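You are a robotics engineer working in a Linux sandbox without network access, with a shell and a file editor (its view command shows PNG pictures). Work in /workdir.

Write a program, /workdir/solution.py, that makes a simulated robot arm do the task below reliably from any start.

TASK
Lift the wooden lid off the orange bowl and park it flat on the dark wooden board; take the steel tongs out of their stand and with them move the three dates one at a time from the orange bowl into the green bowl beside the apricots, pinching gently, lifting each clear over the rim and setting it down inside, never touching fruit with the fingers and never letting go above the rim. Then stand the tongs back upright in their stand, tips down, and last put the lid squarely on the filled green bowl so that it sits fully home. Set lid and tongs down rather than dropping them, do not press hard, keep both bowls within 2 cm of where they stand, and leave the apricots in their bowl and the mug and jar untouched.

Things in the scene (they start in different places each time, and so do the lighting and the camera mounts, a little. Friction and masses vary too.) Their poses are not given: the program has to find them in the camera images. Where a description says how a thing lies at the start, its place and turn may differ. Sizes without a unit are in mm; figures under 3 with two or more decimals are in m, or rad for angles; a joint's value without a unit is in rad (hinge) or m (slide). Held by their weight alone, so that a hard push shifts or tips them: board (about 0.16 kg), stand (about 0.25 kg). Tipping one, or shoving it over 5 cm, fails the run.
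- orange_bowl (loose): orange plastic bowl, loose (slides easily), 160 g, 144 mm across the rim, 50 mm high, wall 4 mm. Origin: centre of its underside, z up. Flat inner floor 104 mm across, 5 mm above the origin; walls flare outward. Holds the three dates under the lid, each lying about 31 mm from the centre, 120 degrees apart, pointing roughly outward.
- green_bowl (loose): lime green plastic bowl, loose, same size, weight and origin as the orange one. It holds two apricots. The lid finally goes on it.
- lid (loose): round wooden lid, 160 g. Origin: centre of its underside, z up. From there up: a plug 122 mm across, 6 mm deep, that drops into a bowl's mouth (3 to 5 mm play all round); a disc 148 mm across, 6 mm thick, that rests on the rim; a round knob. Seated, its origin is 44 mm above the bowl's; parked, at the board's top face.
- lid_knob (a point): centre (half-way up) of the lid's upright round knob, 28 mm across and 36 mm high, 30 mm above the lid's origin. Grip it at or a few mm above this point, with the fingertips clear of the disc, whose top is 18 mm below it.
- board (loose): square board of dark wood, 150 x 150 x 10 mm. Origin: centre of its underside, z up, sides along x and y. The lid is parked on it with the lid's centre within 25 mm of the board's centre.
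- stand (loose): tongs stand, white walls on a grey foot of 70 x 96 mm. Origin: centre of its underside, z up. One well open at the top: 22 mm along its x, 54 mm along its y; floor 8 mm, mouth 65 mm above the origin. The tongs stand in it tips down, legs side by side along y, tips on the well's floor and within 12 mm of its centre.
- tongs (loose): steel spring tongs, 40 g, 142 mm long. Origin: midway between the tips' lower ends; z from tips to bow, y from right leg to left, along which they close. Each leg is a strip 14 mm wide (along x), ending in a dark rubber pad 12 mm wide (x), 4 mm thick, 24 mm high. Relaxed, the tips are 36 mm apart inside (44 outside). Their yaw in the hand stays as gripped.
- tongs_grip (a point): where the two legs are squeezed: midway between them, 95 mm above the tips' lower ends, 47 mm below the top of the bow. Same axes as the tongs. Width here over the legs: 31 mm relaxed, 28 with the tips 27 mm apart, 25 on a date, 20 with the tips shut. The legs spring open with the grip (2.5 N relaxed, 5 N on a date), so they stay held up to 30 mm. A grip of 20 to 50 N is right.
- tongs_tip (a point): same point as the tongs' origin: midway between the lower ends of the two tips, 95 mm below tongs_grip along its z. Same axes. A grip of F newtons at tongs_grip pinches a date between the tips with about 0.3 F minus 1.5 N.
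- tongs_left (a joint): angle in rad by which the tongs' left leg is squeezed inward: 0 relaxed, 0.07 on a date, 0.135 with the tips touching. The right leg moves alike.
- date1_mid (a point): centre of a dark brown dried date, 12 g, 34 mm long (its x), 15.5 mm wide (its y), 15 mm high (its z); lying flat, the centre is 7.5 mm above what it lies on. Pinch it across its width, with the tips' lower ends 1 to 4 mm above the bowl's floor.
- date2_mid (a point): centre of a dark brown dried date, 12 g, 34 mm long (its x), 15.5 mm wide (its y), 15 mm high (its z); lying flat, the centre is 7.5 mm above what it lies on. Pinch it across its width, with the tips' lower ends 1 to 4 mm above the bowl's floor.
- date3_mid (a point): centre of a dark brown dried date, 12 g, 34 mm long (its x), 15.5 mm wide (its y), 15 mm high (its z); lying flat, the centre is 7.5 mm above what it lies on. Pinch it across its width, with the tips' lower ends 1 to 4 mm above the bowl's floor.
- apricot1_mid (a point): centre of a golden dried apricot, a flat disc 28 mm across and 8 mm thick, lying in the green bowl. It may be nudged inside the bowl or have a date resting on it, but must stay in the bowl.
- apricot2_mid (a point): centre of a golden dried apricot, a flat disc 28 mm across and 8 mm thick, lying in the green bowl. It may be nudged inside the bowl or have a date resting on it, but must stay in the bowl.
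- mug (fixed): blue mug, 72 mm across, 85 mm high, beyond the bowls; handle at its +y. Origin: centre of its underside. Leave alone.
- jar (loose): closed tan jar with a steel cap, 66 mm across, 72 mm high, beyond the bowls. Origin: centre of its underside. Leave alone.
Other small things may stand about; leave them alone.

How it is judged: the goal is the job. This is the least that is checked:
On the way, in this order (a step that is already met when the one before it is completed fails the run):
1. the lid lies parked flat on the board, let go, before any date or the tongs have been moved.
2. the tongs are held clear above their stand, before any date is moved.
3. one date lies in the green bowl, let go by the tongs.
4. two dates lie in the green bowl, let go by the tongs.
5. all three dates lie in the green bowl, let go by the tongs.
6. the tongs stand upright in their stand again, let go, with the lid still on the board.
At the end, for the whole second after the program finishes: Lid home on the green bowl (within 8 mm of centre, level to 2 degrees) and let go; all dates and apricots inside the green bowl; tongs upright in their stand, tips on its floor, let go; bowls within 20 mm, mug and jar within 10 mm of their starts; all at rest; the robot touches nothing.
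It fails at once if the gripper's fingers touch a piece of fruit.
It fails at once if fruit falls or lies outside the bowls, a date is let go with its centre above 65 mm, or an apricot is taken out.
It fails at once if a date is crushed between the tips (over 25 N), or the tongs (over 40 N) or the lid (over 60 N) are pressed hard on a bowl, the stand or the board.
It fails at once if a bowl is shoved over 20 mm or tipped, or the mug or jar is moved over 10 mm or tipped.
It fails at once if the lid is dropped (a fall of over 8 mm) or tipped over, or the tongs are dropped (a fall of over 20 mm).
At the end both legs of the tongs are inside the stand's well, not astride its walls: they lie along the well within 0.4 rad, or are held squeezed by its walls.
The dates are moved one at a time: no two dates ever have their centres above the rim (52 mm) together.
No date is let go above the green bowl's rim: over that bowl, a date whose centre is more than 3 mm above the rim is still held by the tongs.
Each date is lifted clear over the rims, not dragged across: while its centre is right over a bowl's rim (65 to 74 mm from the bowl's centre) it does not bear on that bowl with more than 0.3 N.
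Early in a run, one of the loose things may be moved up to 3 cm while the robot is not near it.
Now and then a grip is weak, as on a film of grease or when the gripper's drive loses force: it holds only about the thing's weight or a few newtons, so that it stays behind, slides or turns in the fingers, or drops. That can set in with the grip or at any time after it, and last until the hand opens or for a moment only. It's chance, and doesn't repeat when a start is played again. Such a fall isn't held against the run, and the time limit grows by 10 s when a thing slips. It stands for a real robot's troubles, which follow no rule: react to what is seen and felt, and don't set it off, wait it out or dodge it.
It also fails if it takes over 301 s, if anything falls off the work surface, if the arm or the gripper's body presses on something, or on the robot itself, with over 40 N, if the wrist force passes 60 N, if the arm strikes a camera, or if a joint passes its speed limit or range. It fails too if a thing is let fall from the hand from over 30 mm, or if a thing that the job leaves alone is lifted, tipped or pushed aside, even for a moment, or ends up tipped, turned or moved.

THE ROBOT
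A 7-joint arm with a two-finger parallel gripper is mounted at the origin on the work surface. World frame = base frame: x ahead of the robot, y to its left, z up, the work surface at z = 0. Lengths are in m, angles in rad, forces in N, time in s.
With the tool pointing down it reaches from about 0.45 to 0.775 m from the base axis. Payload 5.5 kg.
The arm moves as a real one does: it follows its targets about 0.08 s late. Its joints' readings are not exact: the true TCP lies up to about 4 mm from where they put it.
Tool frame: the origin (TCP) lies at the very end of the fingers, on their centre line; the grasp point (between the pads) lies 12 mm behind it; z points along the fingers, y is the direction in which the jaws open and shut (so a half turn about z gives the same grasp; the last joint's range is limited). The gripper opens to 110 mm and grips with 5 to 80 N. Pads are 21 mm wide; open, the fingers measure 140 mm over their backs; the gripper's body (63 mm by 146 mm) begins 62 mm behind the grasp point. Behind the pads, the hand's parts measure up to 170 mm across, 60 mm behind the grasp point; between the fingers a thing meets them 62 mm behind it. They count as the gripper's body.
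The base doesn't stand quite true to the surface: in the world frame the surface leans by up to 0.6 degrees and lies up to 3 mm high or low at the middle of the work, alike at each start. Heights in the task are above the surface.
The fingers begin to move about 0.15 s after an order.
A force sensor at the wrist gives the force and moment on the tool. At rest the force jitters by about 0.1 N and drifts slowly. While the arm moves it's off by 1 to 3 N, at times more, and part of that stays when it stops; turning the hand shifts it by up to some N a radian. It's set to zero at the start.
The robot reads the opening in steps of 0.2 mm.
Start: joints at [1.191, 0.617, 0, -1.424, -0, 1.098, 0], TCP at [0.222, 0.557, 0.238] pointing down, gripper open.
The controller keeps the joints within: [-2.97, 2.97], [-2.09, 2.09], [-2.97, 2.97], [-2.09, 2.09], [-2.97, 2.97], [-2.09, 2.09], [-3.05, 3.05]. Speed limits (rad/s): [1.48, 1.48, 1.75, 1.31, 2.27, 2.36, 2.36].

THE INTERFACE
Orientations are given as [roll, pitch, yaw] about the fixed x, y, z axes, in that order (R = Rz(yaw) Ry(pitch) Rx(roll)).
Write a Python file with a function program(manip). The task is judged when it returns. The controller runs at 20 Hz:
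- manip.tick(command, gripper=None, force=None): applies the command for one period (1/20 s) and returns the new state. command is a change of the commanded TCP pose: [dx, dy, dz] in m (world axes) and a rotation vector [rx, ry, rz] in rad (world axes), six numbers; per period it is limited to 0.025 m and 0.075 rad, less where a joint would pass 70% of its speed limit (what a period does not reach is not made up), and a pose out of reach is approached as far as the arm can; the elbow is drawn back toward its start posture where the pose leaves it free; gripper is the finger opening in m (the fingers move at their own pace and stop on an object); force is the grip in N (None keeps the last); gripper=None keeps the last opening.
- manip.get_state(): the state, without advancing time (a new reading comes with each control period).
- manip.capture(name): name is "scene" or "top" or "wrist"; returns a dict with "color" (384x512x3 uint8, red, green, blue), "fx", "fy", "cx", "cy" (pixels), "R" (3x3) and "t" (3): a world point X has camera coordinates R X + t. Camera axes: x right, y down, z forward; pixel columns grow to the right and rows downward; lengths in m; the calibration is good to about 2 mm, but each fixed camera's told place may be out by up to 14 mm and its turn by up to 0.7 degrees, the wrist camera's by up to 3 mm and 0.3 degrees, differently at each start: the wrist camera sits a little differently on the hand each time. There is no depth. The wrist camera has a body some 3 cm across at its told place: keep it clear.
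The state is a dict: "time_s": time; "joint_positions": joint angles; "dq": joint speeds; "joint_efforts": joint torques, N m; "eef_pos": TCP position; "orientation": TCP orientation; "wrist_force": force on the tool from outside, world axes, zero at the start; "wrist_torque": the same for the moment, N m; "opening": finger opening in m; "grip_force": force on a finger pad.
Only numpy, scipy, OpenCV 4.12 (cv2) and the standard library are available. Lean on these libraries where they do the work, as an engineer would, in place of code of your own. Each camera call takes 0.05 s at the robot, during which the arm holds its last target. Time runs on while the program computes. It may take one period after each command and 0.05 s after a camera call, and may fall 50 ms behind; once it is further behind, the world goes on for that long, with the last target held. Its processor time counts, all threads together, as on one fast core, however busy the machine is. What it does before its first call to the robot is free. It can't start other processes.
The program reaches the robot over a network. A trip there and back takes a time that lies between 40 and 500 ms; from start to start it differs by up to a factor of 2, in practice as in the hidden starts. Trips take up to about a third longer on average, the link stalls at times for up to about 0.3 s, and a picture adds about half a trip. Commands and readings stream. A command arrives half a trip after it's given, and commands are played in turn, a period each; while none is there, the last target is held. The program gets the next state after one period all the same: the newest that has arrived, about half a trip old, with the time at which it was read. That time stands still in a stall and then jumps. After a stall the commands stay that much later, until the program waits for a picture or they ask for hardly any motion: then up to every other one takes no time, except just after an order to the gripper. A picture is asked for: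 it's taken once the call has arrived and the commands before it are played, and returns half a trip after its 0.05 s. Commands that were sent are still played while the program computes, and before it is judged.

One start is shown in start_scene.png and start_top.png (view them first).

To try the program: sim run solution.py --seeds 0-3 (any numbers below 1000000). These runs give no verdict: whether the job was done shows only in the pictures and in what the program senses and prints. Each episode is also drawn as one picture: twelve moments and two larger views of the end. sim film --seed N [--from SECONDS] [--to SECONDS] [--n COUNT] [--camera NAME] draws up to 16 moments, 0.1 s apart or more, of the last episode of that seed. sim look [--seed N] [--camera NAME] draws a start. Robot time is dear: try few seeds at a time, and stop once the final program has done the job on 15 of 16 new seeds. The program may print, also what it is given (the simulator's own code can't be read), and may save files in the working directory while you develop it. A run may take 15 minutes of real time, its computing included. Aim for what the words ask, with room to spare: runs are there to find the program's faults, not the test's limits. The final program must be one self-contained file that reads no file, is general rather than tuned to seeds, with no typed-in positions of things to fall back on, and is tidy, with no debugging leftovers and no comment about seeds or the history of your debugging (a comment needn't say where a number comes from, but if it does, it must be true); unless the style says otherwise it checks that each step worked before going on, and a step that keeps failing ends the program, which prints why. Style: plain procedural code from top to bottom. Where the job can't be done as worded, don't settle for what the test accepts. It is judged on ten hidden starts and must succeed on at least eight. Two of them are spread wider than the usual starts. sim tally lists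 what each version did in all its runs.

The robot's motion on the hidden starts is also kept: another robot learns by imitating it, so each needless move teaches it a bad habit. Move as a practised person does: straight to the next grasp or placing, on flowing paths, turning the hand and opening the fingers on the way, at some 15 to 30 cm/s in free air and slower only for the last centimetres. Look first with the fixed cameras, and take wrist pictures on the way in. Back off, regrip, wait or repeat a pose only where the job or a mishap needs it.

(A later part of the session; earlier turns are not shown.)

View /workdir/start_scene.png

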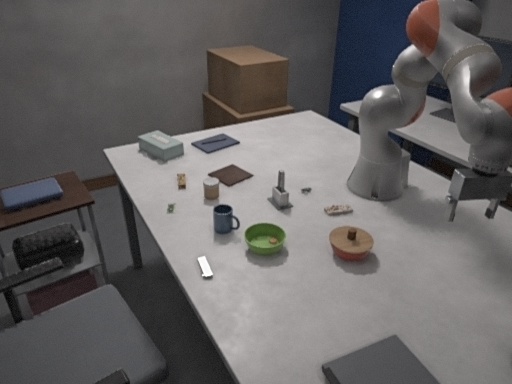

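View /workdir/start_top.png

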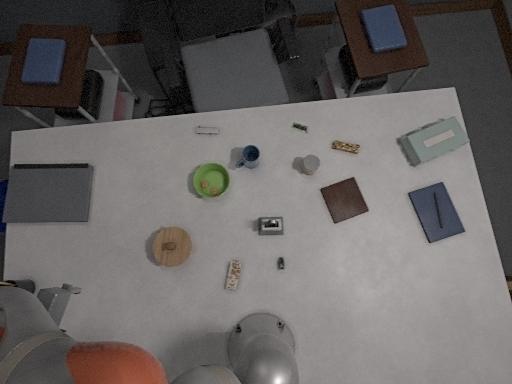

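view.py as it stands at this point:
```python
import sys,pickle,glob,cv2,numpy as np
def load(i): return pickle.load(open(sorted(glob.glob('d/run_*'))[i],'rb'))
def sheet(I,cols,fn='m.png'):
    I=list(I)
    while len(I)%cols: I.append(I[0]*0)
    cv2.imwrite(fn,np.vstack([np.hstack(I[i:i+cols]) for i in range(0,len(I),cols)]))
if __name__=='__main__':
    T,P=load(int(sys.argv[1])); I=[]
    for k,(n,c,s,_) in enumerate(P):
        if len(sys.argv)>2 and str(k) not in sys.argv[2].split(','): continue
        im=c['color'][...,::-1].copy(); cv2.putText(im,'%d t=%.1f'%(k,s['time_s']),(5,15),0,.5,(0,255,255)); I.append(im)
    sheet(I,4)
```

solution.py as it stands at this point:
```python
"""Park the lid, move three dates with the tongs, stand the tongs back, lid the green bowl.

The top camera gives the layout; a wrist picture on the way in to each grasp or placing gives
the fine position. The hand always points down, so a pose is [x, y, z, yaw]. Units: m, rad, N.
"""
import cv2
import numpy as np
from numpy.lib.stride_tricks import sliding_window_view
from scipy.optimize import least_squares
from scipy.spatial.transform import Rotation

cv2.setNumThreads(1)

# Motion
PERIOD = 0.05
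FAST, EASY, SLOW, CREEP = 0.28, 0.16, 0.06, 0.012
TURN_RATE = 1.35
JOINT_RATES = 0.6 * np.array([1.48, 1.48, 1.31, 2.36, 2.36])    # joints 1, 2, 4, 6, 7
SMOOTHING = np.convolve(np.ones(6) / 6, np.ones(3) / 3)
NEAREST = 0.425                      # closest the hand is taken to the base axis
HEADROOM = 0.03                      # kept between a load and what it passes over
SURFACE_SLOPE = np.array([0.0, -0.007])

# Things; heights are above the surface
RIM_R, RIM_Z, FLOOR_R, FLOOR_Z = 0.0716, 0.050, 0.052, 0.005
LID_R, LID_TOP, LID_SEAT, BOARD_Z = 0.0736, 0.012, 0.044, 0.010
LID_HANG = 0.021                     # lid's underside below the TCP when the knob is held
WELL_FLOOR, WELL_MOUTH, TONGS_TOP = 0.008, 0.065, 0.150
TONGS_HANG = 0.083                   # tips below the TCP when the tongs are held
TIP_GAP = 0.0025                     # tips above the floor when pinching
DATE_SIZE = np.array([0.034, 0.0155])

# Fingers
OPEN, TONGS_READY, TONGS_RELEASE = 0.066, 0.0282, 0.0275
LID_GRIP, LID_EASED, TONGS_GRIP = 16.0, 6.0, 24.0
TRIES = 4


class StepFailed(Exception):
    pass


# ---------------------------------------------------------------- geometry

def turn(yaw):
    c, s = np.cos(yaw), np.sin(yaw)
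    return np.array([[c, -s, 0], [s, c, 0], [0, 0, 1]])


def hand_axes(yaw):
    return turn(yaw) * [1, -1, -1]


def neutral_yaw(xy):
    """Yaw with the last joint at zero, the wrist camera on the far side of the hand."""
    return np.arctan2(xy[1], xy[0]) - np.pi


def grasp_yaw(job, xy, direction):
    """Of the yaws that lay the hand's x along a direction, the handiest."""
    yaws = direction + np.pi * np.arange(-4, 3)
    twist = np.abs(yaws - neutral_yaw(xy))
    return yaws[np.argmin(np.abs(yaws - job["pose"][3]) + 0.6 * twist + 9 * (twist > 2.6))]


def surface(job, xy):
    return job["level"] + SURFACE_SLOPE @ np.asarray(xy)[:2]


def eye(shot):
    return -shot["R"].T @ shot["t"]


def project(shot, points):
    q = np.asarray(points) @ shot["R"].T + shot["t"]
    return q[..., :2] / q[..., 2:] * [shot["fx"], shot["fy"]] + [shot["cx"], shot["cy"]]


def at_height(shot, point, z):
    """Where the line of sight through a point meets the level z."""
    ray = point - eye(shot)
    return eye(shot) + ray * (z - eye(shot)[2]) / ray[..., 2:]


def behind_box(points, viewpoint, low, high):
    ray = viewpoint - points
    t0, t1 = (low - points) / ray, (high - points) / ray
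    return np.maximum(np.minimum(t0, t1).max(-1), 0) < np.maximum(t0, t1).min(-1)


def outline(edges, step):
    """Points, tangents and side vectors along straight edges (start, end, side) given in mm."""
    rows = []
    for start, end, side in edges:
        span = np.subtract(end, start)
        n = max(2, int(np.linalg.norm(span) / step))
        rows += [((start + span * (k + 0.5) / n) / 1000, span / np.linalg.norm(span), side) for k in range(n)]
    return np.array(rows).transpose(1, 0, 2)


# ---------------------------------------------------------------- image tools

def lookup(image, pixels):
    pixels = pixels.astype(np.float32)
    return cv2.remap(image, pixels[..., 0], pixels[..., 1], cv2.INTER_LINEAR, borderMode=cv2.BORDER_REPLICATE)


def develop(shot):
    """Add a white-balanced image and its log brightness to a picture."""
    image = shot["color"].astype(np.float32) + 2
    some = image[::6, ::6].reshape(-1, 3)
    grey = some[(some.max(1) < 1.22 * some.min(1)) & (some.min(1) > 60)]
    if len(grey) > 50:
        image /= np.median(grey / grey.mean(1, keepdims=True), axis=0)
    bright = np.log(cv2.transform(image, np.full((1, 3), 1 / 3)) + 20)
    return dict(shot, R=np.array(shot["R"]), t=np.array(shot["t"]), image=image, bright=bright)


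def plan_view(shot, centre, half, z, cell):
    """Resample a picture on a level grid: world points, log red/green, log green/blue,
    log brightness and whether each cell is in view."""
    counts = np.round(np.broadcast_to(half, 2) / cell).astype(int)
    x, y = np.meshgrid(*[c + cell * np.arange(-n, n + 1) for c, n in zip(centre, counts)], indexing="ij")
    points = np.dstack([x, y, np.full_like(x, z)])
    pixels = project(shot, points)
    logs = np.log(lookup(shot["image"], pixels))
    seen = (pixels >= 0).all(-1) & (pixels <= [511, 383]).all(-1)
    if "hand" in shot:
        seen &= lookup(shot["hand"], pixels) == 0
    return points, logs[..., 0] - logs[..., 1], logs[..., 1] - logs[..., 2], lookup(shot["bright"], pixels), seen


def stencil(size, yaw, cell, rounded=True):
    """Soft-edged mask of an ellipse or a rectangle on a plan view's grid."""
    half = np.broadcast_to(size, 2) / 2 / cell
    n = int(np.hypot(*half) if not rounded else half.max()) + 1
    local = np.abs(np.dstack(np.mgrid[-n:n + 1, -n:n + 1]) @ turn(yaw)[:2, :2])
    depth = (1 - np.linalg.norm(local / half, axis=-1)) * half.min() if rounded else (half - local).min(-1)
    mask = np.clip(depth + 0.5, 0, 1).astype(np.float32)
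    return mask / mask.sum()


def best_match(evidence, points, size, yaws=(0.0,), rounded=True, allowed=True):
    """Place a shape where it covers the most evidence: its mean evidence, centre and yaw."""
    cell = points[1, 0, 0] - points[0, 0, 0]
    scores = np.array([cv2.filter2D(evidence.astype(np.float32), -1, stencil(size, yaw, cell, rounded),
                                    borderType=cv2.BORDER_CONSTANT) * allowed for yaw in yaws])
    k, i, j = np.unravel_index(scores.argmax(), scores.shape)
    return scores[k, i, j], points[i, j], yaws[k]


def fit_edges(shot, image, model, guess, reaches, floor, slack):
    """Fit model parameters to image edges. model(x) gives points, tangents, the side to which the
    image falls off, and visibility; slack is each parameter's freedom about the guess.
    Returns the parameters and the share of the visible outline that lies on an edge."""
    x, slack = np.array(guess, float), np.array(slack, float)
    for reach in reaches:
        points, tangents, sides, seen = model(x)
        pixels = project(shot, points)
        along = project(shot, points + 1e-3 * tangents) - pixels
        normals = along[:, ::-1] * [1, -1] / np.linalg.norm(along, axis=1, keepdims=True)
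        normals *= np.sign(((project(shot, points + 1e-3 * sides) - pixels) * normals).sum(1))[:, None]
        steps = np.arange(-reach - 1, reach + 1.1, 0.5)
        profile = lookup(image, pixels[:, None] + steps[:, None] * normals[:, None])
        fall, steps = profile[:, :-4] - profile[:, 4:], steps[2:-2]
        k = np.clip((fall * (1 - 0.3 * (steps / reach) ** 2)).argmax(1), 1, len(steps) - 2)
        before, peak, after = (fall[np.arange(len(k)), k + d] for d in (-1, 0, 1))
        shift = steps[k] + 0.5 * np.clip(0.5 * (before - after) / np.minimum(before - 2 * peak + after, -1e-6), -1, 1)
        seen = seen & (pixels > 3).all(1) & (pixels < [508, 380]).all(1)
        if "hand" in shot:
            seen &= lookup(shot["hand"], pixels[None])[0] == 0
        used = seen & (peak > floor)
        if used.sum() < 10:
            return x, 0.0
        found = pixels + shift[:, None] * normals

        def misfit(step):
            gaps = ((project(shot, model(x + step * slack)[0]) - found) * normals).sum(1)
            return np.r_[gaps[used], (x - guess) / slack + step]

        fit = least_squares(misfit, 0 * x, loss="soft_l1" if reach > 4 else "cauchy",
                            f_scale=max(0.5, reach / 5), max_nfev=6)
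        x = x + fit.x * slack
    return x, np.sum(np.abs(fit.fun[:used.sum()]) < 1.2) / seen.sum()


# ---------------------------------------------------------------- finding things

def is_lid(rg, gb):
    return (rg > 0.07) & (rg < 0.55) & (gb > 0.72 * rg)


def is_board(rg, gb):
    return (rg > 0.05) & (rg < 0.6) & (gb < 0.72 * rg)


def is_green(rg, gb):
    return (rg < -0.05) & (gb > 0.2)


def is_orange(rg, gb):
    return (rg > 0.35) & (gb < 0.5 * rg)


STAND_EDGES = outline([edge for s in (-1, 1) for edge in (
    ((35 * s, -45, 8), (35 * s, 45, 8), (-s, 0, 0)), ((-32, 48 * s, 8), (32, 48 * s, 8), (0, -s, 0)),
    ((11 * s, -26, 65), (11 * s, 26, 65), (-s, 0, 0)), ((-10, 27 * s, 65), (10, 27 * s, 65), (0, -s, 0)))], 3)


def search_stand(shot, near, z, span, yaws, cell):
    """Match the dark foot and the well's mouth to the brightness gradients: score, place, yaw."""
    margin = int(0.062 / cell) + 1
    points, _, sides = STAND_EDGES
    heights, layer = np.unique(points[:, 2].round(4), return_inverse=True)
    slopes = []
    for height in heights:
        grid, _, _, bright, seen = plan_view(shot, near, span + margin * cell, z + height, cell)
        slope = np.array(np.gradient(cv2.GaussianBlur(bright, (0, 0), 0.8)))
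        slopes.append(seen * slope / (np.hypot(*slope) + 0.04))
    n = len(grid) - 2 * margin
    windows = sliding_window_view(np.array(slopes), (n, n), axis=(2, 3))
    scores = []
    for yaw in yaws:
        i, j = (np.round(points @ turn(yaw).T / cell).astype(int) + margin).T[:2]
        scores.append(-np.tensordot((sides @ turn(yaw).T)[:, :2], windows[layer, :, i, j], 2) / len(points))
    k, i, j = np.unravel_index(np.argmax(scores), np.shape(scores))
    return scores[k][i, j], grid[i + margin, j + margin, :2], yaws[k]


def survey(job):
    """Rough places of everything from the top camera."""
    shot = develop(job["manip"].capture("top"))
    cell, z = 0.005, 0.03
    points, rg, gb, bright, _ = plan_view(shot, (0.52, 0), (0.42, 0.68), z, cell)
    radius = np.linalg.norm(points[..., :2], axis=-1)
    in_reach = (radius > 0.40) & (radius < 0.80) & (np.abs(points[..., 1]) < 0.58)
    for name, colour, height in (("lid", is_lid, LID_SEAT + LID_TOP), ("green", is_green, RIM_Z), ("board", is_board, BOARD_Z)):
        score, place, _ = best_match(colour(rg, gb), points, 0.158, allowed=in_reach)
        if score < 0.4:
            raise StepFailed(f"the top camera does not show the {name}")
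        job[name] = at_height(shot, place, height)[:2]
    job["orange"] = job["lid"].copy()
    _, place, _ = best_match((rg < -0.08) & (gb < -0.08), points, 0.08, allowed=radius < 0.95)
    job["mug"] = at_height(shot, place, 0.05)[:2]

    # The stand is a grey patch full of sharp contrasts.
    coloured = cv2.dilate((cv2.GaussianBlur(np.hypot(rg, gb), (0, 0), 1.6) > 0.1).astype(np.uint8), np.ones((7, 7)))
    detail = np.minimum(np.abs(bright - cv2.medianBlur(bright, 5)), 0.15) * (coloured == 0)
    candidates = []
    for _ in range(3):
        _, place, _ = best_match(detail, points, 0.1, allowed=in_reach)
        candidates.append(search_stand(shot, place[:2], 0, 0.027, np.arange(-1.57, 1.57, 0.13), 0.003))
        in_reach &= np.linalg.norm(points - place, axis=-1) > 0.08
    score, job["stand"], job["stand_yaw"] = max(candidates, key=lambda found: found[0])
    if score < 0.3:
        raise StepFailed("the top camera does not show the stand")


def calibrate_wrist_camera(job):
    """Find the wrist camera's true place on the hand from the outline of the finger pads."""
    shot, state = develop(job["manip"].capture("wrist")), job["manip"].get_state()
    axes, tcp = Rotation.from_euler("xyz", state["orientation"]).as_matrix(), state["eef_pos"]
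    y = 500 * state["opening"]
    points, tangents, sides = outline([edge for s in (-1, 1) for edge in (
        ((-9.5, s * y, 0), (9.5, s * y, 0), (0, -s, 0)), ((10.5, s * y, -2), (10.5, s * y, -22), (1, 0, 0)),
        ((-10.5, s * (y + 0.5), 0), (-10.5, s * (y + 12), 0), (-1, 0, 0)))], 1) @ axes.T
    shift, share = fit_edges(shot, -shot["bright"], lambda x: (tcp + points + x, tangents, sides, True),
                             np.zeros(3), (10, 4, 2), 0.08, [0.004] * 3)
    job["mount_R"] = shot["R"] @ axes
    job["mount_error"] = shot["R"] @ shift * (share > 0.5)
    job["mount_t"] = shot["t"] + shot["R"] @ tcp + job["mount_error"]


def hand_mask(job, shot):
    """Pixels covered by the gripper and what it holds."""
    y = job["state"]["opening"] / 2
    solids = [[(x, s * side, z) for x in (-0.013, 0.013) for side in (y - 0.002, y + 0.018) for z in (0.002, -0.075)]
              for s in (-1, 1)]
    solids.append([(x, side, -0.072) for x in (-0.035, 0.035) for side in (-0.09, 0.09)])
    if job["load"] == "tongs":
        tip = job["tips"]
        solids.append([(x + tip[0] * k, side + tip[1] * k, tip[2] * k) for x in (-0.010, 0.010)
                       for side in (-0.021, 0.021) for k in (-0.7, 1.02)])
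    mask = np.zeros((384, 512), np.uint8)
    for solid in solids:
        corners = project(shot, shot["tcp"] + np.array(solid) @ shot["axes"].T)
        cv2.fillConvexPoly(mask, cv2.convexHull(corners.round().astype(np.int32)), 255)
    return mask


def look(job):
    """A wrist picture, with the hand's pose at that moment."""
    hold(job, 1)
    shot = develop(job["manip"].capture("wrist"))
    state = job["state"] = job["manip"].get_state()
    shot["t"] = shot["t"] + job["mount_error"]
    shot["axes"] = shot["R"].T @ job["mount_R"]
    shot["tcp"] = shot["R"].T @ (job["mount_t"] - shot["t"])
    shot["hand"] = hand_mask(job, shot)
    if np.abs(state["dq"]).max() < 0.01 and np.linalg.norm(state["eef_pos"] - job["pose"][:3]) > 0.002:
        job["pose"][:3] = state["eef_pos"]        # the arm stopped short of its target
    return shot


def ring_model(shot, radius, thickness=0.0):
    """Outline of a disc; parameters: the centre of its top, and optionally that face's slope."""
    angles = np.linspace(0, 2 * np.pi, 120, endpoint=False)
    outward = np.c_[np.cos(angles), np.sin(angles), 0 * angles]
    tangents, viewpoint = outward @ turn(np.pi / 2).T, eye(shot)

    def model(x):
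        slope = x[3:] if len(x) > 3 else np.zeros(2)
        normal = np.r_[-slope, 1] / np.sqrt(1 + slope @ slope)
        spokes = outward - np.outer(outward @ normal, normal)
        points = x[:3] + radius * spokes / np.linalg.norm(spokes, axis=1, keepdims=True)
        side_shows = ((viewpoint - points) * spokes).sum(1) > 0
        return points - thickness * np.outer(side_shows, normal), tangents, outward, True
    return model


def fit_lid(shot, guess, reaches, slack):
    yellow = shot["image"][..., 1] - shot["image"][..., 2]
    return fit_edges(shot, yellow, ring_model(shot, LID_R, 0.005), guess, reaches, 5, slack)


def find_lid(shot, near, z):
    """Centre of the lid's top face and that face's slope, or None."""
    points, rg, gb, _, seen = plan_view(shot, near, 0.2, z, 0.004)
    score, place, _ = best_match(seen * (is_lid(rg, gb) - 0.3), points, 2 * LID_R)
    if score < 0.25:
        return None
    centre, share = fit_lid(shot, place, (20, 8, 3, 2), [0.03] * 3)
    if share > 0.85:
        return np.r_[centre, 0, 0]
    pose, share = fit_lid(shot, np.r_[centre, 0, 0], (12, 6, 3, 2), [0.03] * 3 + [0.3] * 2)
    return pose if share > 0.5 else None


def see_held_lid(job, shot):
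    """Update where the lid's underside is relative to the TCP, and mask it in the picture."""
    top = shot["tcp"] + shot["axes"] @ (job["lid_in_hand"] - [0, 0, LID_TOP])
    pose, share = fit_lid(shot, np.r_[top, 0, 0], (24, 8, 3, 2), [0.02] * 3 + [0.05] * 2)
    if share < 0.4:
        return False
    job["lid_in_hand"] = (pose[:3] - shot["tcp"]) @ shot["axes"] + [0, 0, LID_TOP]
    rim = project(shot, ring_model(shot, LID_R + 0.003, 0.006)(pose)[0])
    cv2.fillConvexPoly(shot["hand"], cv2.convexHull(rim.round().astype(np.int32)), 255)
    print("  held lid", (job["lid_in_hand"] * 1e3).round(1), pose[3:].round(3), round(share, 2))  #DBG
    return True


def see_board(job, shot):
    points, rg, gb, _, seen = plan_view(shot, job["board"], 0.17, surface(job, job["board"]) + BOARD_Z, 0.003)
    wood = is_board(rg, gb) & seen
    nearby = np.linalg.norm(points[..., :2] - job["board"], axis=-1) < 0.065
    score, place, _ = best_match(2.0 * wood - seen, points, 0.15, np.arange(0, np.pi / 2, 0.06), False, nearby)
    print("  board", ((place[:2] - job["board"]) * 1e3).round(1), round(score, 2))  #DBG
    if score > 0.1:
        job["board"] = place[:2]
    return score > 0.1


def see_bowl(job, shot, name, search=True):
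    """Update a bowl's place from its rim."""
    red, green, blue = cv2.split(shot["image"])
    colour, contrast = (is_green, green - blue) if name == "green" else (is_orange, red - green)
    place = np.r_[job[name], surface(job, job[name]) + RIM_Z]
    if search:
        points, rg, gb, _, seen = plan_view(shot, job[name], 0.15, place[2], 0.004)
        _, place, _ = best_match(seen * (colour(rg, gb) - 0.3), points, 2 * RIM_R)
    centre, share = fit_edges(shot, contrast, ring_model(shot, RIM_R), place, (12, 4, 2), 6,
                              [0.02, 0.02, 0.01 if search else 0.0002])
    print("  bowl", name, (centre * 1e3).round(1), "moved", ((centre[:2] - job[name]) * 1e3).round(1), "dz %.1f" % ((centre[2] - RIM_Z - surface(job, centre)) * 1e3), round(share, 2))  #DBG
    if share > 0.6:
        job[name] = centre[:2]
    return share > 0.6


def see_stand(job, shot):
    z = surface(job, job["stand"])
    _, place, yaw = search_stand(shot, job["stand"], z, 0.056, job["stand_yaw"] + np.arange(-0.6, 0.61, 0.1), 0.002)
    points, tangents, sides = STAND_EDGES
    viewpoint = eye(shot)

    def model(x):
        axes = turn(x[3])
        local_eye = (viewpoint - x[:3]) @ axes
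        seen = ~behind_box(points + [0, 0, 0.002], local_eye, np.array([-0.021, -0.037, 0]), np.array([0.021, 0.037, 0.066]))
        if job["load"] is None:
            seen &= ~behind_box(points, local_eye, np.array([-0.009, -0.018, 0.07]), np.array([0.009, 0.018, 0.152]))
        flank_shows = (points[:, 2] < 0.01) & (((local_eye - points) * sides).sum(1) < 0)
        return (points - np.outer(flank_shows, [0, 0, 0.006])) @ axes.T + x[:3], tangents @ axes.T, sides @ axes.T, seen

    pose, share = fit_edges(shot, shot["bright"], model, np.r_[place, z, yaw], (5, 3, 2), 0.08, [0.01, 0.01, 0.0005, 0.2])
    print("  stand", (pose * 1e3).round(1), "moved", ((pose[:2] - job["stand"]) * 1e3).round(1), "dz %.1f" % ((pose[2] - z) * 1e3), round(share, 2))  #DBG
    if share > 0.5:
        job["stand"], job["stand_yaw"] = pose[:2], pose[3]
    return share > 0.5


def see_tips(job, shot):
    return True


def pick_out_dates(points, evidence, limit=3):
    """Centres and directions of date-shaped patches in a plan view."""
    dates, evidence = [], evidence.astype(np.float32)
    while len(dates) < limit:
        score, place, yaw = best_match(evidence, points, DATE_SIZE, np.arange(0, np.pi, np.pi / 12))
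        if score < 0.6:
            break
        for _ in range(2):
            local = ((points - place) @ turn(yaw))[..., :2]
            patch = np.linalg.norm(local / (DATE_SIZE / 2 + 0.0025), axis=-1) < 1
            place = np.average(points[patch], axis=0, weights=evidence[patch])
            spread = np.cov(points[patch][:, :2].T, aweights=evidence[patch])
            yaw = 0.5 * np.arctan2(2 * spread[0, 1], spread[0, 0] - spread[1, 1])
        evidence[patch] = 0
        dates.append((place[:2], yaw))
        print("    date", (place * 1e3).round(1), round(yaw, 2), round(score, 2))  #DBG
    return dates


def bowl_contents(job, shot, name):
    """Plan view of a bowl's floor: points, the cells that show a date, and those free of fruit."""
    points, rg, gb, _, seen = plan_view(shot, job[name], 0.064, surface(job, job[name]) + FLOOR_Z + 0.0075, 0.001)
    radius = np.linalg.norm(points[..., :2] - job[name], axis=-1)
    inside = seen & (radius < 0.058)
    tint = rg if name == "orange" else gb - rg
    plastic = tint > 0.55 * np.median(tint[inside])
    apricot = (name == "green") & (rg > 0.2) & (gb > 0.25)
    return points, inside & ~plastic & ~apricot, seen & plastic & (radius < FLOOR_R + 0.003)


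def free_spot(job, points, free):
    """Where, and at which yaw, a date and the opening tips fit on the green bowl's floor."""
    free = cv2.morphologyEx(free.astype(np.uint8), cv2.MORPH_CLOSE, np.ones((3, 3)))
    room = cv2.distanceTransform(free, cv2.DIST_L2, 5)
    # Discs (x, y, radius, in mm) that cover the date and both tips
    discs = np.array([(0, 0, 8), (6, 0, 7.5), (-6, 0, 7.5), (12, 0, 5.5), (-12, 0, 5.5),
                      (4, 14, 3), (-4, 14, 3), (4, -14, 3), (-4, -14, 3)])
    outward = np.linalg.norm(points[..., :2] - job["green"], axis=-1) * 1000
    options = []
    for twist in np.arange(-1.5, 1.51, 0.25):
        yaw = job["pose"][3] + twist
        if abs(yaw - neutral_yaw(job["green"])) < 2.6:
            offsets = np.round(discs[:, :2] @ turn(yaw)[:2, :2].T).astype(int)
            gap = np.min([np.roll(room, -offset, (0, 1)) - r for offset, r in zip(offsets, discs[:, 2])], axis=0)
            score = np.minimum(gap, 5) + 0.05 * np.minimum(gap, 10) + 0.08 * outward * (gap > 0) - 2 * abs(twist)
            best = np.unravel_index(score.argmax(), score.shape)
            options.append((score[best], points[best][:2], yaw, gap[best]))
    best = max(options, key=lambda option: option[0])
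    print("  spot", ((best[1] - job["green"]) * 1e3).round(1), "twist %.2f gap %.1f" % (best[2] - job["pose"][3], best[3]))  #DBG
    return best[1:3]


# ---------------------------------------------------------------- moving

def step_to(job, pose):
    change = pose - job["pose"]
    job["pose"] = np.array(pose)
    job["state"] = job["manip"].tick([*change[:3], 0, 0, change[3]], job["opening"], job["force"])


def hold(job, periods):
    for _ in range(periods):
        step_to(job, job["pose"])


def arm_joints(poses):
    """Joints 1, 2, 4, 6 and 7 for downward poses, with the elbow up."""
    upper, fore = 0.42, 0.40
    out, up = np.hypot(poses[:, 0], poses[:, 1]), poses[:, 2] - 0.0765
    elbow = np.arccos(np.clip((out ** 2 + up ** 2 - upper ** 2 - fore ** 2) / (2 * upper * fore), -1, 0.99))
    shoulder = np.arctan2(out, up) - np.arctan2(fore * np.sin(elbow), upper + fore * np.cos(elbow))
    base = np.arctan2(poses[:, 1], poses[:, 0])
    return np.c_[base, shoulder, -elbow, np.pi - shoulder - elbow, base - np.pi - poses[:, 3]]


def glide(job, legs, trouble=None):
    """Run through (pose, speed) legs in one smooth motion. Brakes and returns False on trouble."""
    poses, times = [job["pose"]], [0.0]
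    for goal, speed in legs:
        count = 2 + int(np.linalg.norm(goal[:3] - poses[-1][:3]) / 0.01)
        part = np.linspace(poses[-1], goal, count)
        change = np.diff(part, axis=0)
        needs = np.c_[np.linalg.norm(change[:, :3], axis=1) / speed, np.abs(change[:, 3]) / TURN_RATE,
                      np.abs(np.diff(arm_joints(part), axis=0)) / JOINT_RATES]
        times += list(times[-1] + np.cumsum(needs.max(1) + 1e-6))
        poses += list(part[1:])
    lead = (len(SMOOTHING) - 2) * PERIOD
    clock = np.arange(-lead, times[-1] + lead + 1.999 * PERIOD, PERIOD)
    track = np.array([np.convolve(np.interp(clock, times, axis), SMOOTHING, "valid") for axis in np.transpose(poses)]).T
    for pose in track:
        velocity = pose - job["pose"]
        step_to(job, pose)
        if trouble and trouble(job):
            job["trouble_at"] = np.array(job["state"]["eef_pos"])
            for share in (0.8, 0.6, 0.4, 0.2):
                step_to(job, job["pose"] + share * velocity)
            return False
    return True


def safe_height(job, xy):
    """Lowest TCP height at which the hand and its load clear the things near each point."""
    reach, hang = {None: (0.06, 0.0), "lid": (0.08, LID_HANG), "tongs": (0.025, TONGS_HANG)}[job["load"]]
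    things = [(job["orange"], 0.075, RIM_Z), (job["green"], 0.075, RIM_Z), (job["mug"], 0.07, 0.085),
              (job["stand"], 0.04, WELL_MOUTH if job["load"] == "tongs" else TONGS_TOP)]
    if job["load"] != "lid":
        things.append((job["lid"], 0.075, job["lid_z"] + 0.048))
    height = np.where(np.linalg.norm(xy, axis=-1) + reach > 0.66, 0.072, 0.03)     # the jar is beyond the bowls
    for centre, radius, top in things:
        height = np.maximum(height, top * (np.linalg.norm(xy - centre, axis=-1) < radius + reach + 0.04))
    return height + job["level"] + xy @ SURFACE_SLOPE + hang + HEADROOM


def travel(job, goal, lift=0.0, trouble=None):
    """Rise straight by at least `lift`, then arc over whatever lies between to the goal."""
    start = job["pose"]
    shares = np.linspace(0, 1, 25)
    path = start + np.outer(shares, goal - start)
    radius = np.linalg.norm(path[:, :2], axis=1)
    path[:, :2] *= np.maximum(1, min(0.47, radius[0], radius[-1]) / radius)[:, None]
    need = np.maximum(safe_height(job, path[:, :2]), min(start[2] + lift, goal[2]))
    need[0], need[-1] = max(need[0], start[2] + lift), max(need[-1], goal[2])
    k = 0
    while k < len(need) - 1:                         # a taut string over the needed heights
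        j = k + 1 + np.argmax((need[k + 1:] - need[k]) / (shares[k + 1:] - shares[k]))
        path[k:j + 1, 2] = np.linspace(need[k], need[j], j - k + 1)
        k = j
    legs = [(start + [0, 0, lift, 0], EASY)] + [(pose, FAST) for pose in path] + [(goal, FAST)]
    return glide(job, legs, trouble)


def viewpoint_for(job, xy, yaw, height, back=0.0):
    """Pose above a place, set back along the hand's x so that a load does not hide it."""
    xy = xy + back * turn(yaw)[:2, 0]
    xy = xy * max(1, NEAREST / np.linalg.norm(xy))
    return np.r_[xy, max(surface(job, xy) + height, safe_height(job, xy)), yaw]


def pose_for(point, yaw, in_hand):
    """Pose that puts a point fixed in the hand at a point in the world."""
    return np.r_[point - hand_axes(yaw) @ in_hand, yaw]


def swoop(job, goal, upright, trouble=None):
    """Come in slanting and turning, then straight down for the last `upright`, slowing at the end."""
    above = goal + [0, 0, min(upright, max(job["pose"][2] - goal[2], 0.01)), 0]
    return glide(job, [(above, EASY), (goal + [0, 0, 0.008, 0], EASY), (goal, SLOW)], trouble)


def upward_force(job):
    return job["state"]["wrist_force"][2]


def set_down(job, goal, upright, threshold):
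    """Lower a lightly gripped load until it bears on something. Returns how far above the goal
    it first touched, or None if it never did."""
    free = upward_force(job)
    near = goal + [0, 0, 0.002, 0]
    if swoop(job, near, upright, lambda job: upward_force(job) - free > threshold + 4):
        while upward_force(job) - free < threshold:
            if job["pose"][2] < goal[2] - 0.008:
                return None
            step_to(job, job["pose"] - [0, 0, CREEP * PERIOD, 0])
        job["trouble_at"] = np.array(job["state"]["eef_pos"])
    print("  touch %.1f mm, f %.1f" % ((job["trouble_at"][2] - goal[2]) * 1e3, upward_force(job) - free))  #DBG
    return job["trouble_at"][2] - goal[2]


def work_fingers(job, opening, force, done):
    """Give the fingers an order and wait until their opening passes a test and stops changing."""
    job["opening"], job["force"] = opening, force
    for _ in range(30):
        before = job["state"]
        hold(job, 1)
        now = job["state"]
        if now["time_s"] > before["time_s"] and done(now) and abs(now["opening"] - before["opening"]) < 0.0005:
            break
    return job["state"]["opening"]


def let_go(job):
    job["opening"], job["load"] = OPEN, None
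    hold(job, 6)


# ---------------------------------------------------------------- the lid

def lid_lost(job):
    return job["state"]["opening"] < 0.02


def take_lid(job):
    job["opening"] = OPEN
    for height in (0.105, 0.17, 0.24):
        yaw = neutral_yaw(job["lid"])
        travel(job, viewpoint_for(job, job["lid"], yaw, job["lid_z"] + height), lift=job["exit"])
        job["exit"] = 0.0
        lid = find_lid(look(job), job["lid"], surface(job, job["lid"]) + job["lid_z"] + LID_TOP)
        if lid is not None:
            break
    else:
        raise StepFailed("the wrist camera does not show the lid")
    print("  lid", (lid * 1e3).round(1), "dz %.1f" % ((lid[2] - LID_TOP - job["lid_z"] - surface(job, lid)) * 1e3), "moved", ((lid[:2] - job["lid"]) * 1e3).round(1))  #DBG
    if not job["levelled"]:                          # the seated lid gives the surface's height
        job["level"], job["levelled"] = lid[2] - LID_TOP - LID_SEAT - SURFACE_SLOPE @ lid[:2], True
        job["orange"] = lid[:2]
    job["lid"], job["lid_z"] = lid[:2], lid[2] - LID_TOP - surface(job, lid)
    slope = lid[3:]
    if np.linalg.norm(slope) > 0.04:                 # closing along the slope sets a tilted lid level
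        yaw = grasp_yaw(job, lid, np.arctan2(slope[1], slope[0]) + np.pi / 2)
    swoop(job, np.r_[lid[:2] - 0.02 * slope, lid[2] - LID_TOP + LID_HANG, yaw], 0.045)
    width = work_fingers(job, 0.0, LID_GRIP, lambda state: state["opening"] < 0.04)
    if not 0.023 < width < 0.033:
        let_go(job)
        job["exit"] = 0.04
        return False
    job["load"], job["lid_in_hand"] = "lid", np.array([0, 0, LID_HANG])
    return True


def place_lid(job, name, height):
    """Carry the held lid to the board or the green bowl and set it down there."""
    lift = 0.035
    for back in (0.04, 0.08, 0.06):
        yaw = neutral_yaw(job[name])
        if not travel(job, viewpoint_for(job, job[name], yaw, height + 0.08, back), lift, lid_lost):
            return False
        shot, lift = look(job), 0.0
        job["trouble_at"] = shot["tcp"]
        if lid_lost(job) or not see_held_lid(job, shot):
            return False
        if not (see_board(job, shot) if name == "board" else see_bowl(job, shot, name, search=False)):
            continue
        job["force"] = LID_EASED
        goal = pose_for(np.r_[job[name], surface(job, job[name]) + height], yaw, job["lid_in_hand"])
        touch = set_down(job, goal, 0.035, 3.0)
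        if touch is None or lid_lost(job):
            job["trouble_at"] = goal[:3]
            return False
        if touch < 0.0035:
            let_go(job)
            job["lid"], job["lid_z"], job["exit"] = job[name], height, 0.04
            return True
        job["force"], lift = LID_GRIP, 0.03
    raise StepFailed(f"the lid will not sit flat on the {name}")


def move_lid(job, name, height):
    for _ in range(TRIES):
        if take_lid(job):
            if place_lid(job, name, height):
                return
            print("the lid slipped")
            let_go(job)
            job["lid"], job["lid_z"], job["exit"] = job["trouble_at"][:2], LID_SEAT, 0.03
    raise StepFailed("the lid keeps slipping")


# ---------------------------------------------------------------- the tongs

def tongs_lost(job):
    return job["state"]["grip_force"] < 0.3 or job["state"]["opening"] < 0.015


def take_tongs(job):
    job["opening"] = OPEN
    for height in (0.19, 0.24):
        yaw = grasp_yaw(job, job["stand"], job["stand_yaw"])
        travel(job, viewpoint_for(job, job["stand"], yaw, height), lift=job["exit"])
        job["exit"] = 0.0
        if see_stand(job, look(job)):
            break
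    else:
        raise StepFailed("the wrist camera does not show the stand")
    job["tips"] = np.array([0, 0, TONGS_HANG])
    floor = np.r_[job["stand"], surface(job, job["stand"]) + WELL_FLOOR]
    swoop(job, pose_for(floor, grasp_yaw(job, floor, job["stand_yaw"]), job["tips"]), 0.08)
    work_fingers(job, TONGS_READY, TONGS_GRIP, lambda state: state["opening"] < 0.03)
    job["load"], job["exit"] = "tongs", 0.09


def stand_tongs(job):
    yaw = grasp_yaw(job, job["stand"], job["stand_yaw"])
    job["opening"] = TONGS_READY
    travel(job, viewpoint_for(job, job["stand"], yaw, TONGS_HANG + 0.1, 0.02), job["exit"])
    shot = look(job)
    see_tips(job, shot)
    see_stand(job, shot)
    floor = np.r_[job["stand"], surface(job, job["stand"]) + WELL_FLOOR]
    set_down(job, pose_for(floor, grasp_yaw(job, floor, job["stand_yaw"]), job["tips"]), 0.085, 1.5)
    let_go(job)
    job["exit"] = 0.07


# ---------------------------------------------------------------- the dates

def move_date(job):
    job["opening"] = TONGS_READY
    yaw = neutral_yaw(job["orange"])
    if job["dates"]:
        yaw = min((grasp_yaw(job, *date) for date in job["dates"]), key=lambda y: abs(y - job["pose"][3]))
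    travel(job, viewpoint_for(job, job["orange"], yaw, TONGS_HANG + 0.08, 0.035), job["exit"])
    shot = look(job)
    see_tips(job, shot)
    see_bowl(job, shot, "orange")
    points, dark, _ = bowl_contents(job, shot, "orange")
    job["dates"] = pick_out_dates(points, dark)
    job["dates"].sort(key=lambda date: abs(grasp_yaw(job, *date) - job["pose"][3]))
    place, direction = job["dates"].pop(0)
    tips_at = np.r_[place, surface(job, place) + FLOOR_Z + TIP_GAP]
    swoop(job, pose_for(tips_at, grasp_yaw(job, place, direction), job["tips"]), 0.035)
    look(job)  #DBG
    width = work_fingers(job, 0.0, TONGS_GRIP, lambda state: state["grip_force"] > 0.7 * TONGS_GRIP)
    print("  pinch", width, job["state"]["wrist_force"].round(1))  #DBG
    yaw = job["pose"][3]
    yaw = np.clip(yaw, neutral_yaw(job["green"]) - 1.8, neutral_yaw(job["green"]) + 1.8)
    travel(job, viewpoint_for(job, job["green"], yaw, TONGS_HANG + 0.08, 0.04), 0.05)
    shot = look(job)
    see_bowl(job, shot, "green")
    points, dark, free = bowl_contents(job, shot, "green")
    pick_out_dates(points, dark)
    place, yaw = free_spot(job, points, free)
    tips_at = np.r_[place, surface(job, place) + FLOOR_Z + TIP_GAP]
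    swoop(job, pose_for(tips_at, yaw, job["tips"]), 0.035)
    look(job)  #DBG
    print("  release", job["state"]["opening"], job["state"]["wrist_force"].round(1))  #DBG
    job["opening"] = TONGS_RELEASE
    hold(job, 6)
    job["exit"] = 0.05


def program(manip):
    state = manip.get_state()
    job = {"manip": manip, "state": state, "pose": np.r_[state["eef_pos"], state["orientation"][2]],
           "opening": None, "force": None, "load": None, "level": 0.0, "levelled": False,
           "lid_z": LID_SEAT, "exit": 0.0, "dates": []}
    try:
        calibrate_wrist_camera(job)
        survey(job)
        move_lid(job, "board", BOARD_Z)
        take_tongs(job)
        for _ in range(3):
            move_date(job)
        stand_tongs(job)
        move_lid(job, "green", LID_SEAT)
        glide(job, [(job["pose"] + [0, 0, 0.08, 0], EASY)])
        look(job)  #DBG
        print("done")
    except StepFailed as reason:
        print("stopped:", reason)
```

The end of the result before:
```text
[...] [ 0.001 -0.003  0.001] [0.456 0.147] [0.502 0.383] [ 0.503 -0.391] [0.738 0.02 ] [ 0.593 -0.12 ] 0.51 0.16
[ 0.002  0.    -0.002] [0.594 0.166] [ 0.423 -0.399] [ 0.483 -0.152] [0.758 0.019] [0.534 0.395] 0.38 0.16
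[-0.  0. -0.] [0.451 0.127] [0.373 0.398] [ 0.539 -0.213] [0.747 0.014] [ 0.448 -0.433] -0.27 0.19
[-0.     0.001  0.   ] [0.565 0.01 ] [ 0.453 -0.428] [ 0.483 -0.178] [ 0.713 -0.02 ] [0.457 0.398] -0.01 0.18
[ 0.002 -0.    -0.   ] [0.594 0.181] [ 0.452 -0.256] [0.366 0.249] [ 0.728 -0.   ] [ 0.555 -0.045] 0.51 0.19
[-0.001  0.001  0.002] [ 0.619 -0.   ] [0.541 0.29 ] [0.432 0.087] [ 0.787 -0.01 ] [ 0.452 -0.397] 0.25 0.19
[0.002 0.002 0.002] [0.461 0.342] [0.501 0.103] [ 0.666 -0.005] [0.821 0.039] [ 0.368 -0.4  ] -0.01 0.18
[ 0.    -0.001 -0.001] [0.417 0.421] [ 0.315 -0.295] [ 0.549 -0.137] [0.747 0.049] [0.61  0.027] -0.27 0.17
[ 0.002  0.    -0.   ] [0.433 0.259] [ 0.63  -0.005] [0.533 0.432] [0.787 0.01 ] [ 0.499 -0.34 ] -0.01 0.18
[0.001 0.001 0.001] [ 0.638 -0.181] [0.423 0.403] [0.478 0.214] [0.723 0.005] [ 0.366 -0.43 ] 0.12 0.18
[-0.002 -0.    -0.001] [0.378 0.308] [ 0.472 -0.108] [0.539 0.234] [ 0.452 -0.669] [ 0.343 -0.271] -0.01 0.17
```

```bash
cd /workdir; sed -i 's/points, 0.08, allowed=radius < 0.95)/points, 0.08, allowed=np.abs(points[..., 1]) < 0.5)/' solution.py; cat > go.sh <<'E'
cat solution.py rec.py > dev.py; sim run dev.py --seeds $1
E
time sh go.sh 3; python3 view.py -1
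```

View /workdir/m.png

```text
seed 3: stopped at 34.36 s: the program stopped with an error, or used up its computing time (34.36 s, 1.08 s of it while the program computed)
  peaks (forces smoothed over 0.04 s; joint_speed as a share of its limit): {'wrist_N': 11.67, 'joint_speed': 0.52}
  printed:
    Traceback (most recent call last):
      File "/workdir/dev.py", line 769, in program
        try: _prog(m)
             ~~~~~^^^
      File "/workdir/dev.py", line 747, in program
        move_date(job)
        ~~~~~~~~~^^^^^
      File "/workdir/dev.py", line 713, in move_date
        place, direction = job["dates"].pop(0)
                           ~~~~~~~~~~~~~~~~^^^
    IndexError: pop from empty list
    /workdir/d/run_1799218416085.pkl
      lid [576.9 -31.   51.4   0.    0. ] dz -4.8 moved [ 2.6 13.3]
      held lid [ 0.8  0.  25.7] [0.015 0.007] 0.97
      board [21.  3.] 0.44
      touch -0.4 mm, f 12.8
      stand [447.9 361.8  -7.3 926.3] moved [-2.1 14.8] dz -0.0 0.99
      bowl orange [576.6 -30.4  44.5] moved [-0.3  0.6] dz -0.9 1.0
        date [607.4 -18.5   7.9] -1.55 0.74
        date [552.7 -12.9   7.9] -0.52 0.67
      pinch 0.02546 [-0.1 -0.8 -0.7]
      bowl green [ 525.  -417.    47.5] moved [ 3.5 16. ] dz -0.6 1.0
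        date [ 544.9 -408.8   10.6] -0.78 0.82
        date [ 494.  -426.8   10.6] 0.89 0.81
      spot [-13.  32.] twist 0.00 gap 5.2
      release 0.02546 [-0.1 -0.8 -0.9]
      bowl orange [577.  -30.   44.1] moved [0.4 0.3] dz -1.3 0.99
        date [608.1 -17.9   7.9] -1.55 0.78
      pinch 0.02546 [-0.2 -0.7 -0.5]
      bowl green [ 525.2 -416.8   47.4] moved [0.1 0.1] dz -0.7 1.0
        date [ 513.3 -384.5   10.6] -0.53 0.87
        date [ 545.1 -408.8   10.6] -0.79 0.82
        date [ 493.5 -426.5   10.6] 0.82 0.81
      spot [ 19. -28.] twist 0.00 gap 5.3
      release 0.02546 [-0.2 -0.8 -0.8]
      bowl orange [576.7 -29.6  45.1] moved [-0.3  0.4] dz -0.3 1.0
seed 3 drawn, picture: /workdir/pics/film_19_3.png
1 run

real	1m0.474s
user	0m0.047s
sys	0m0.000s
```

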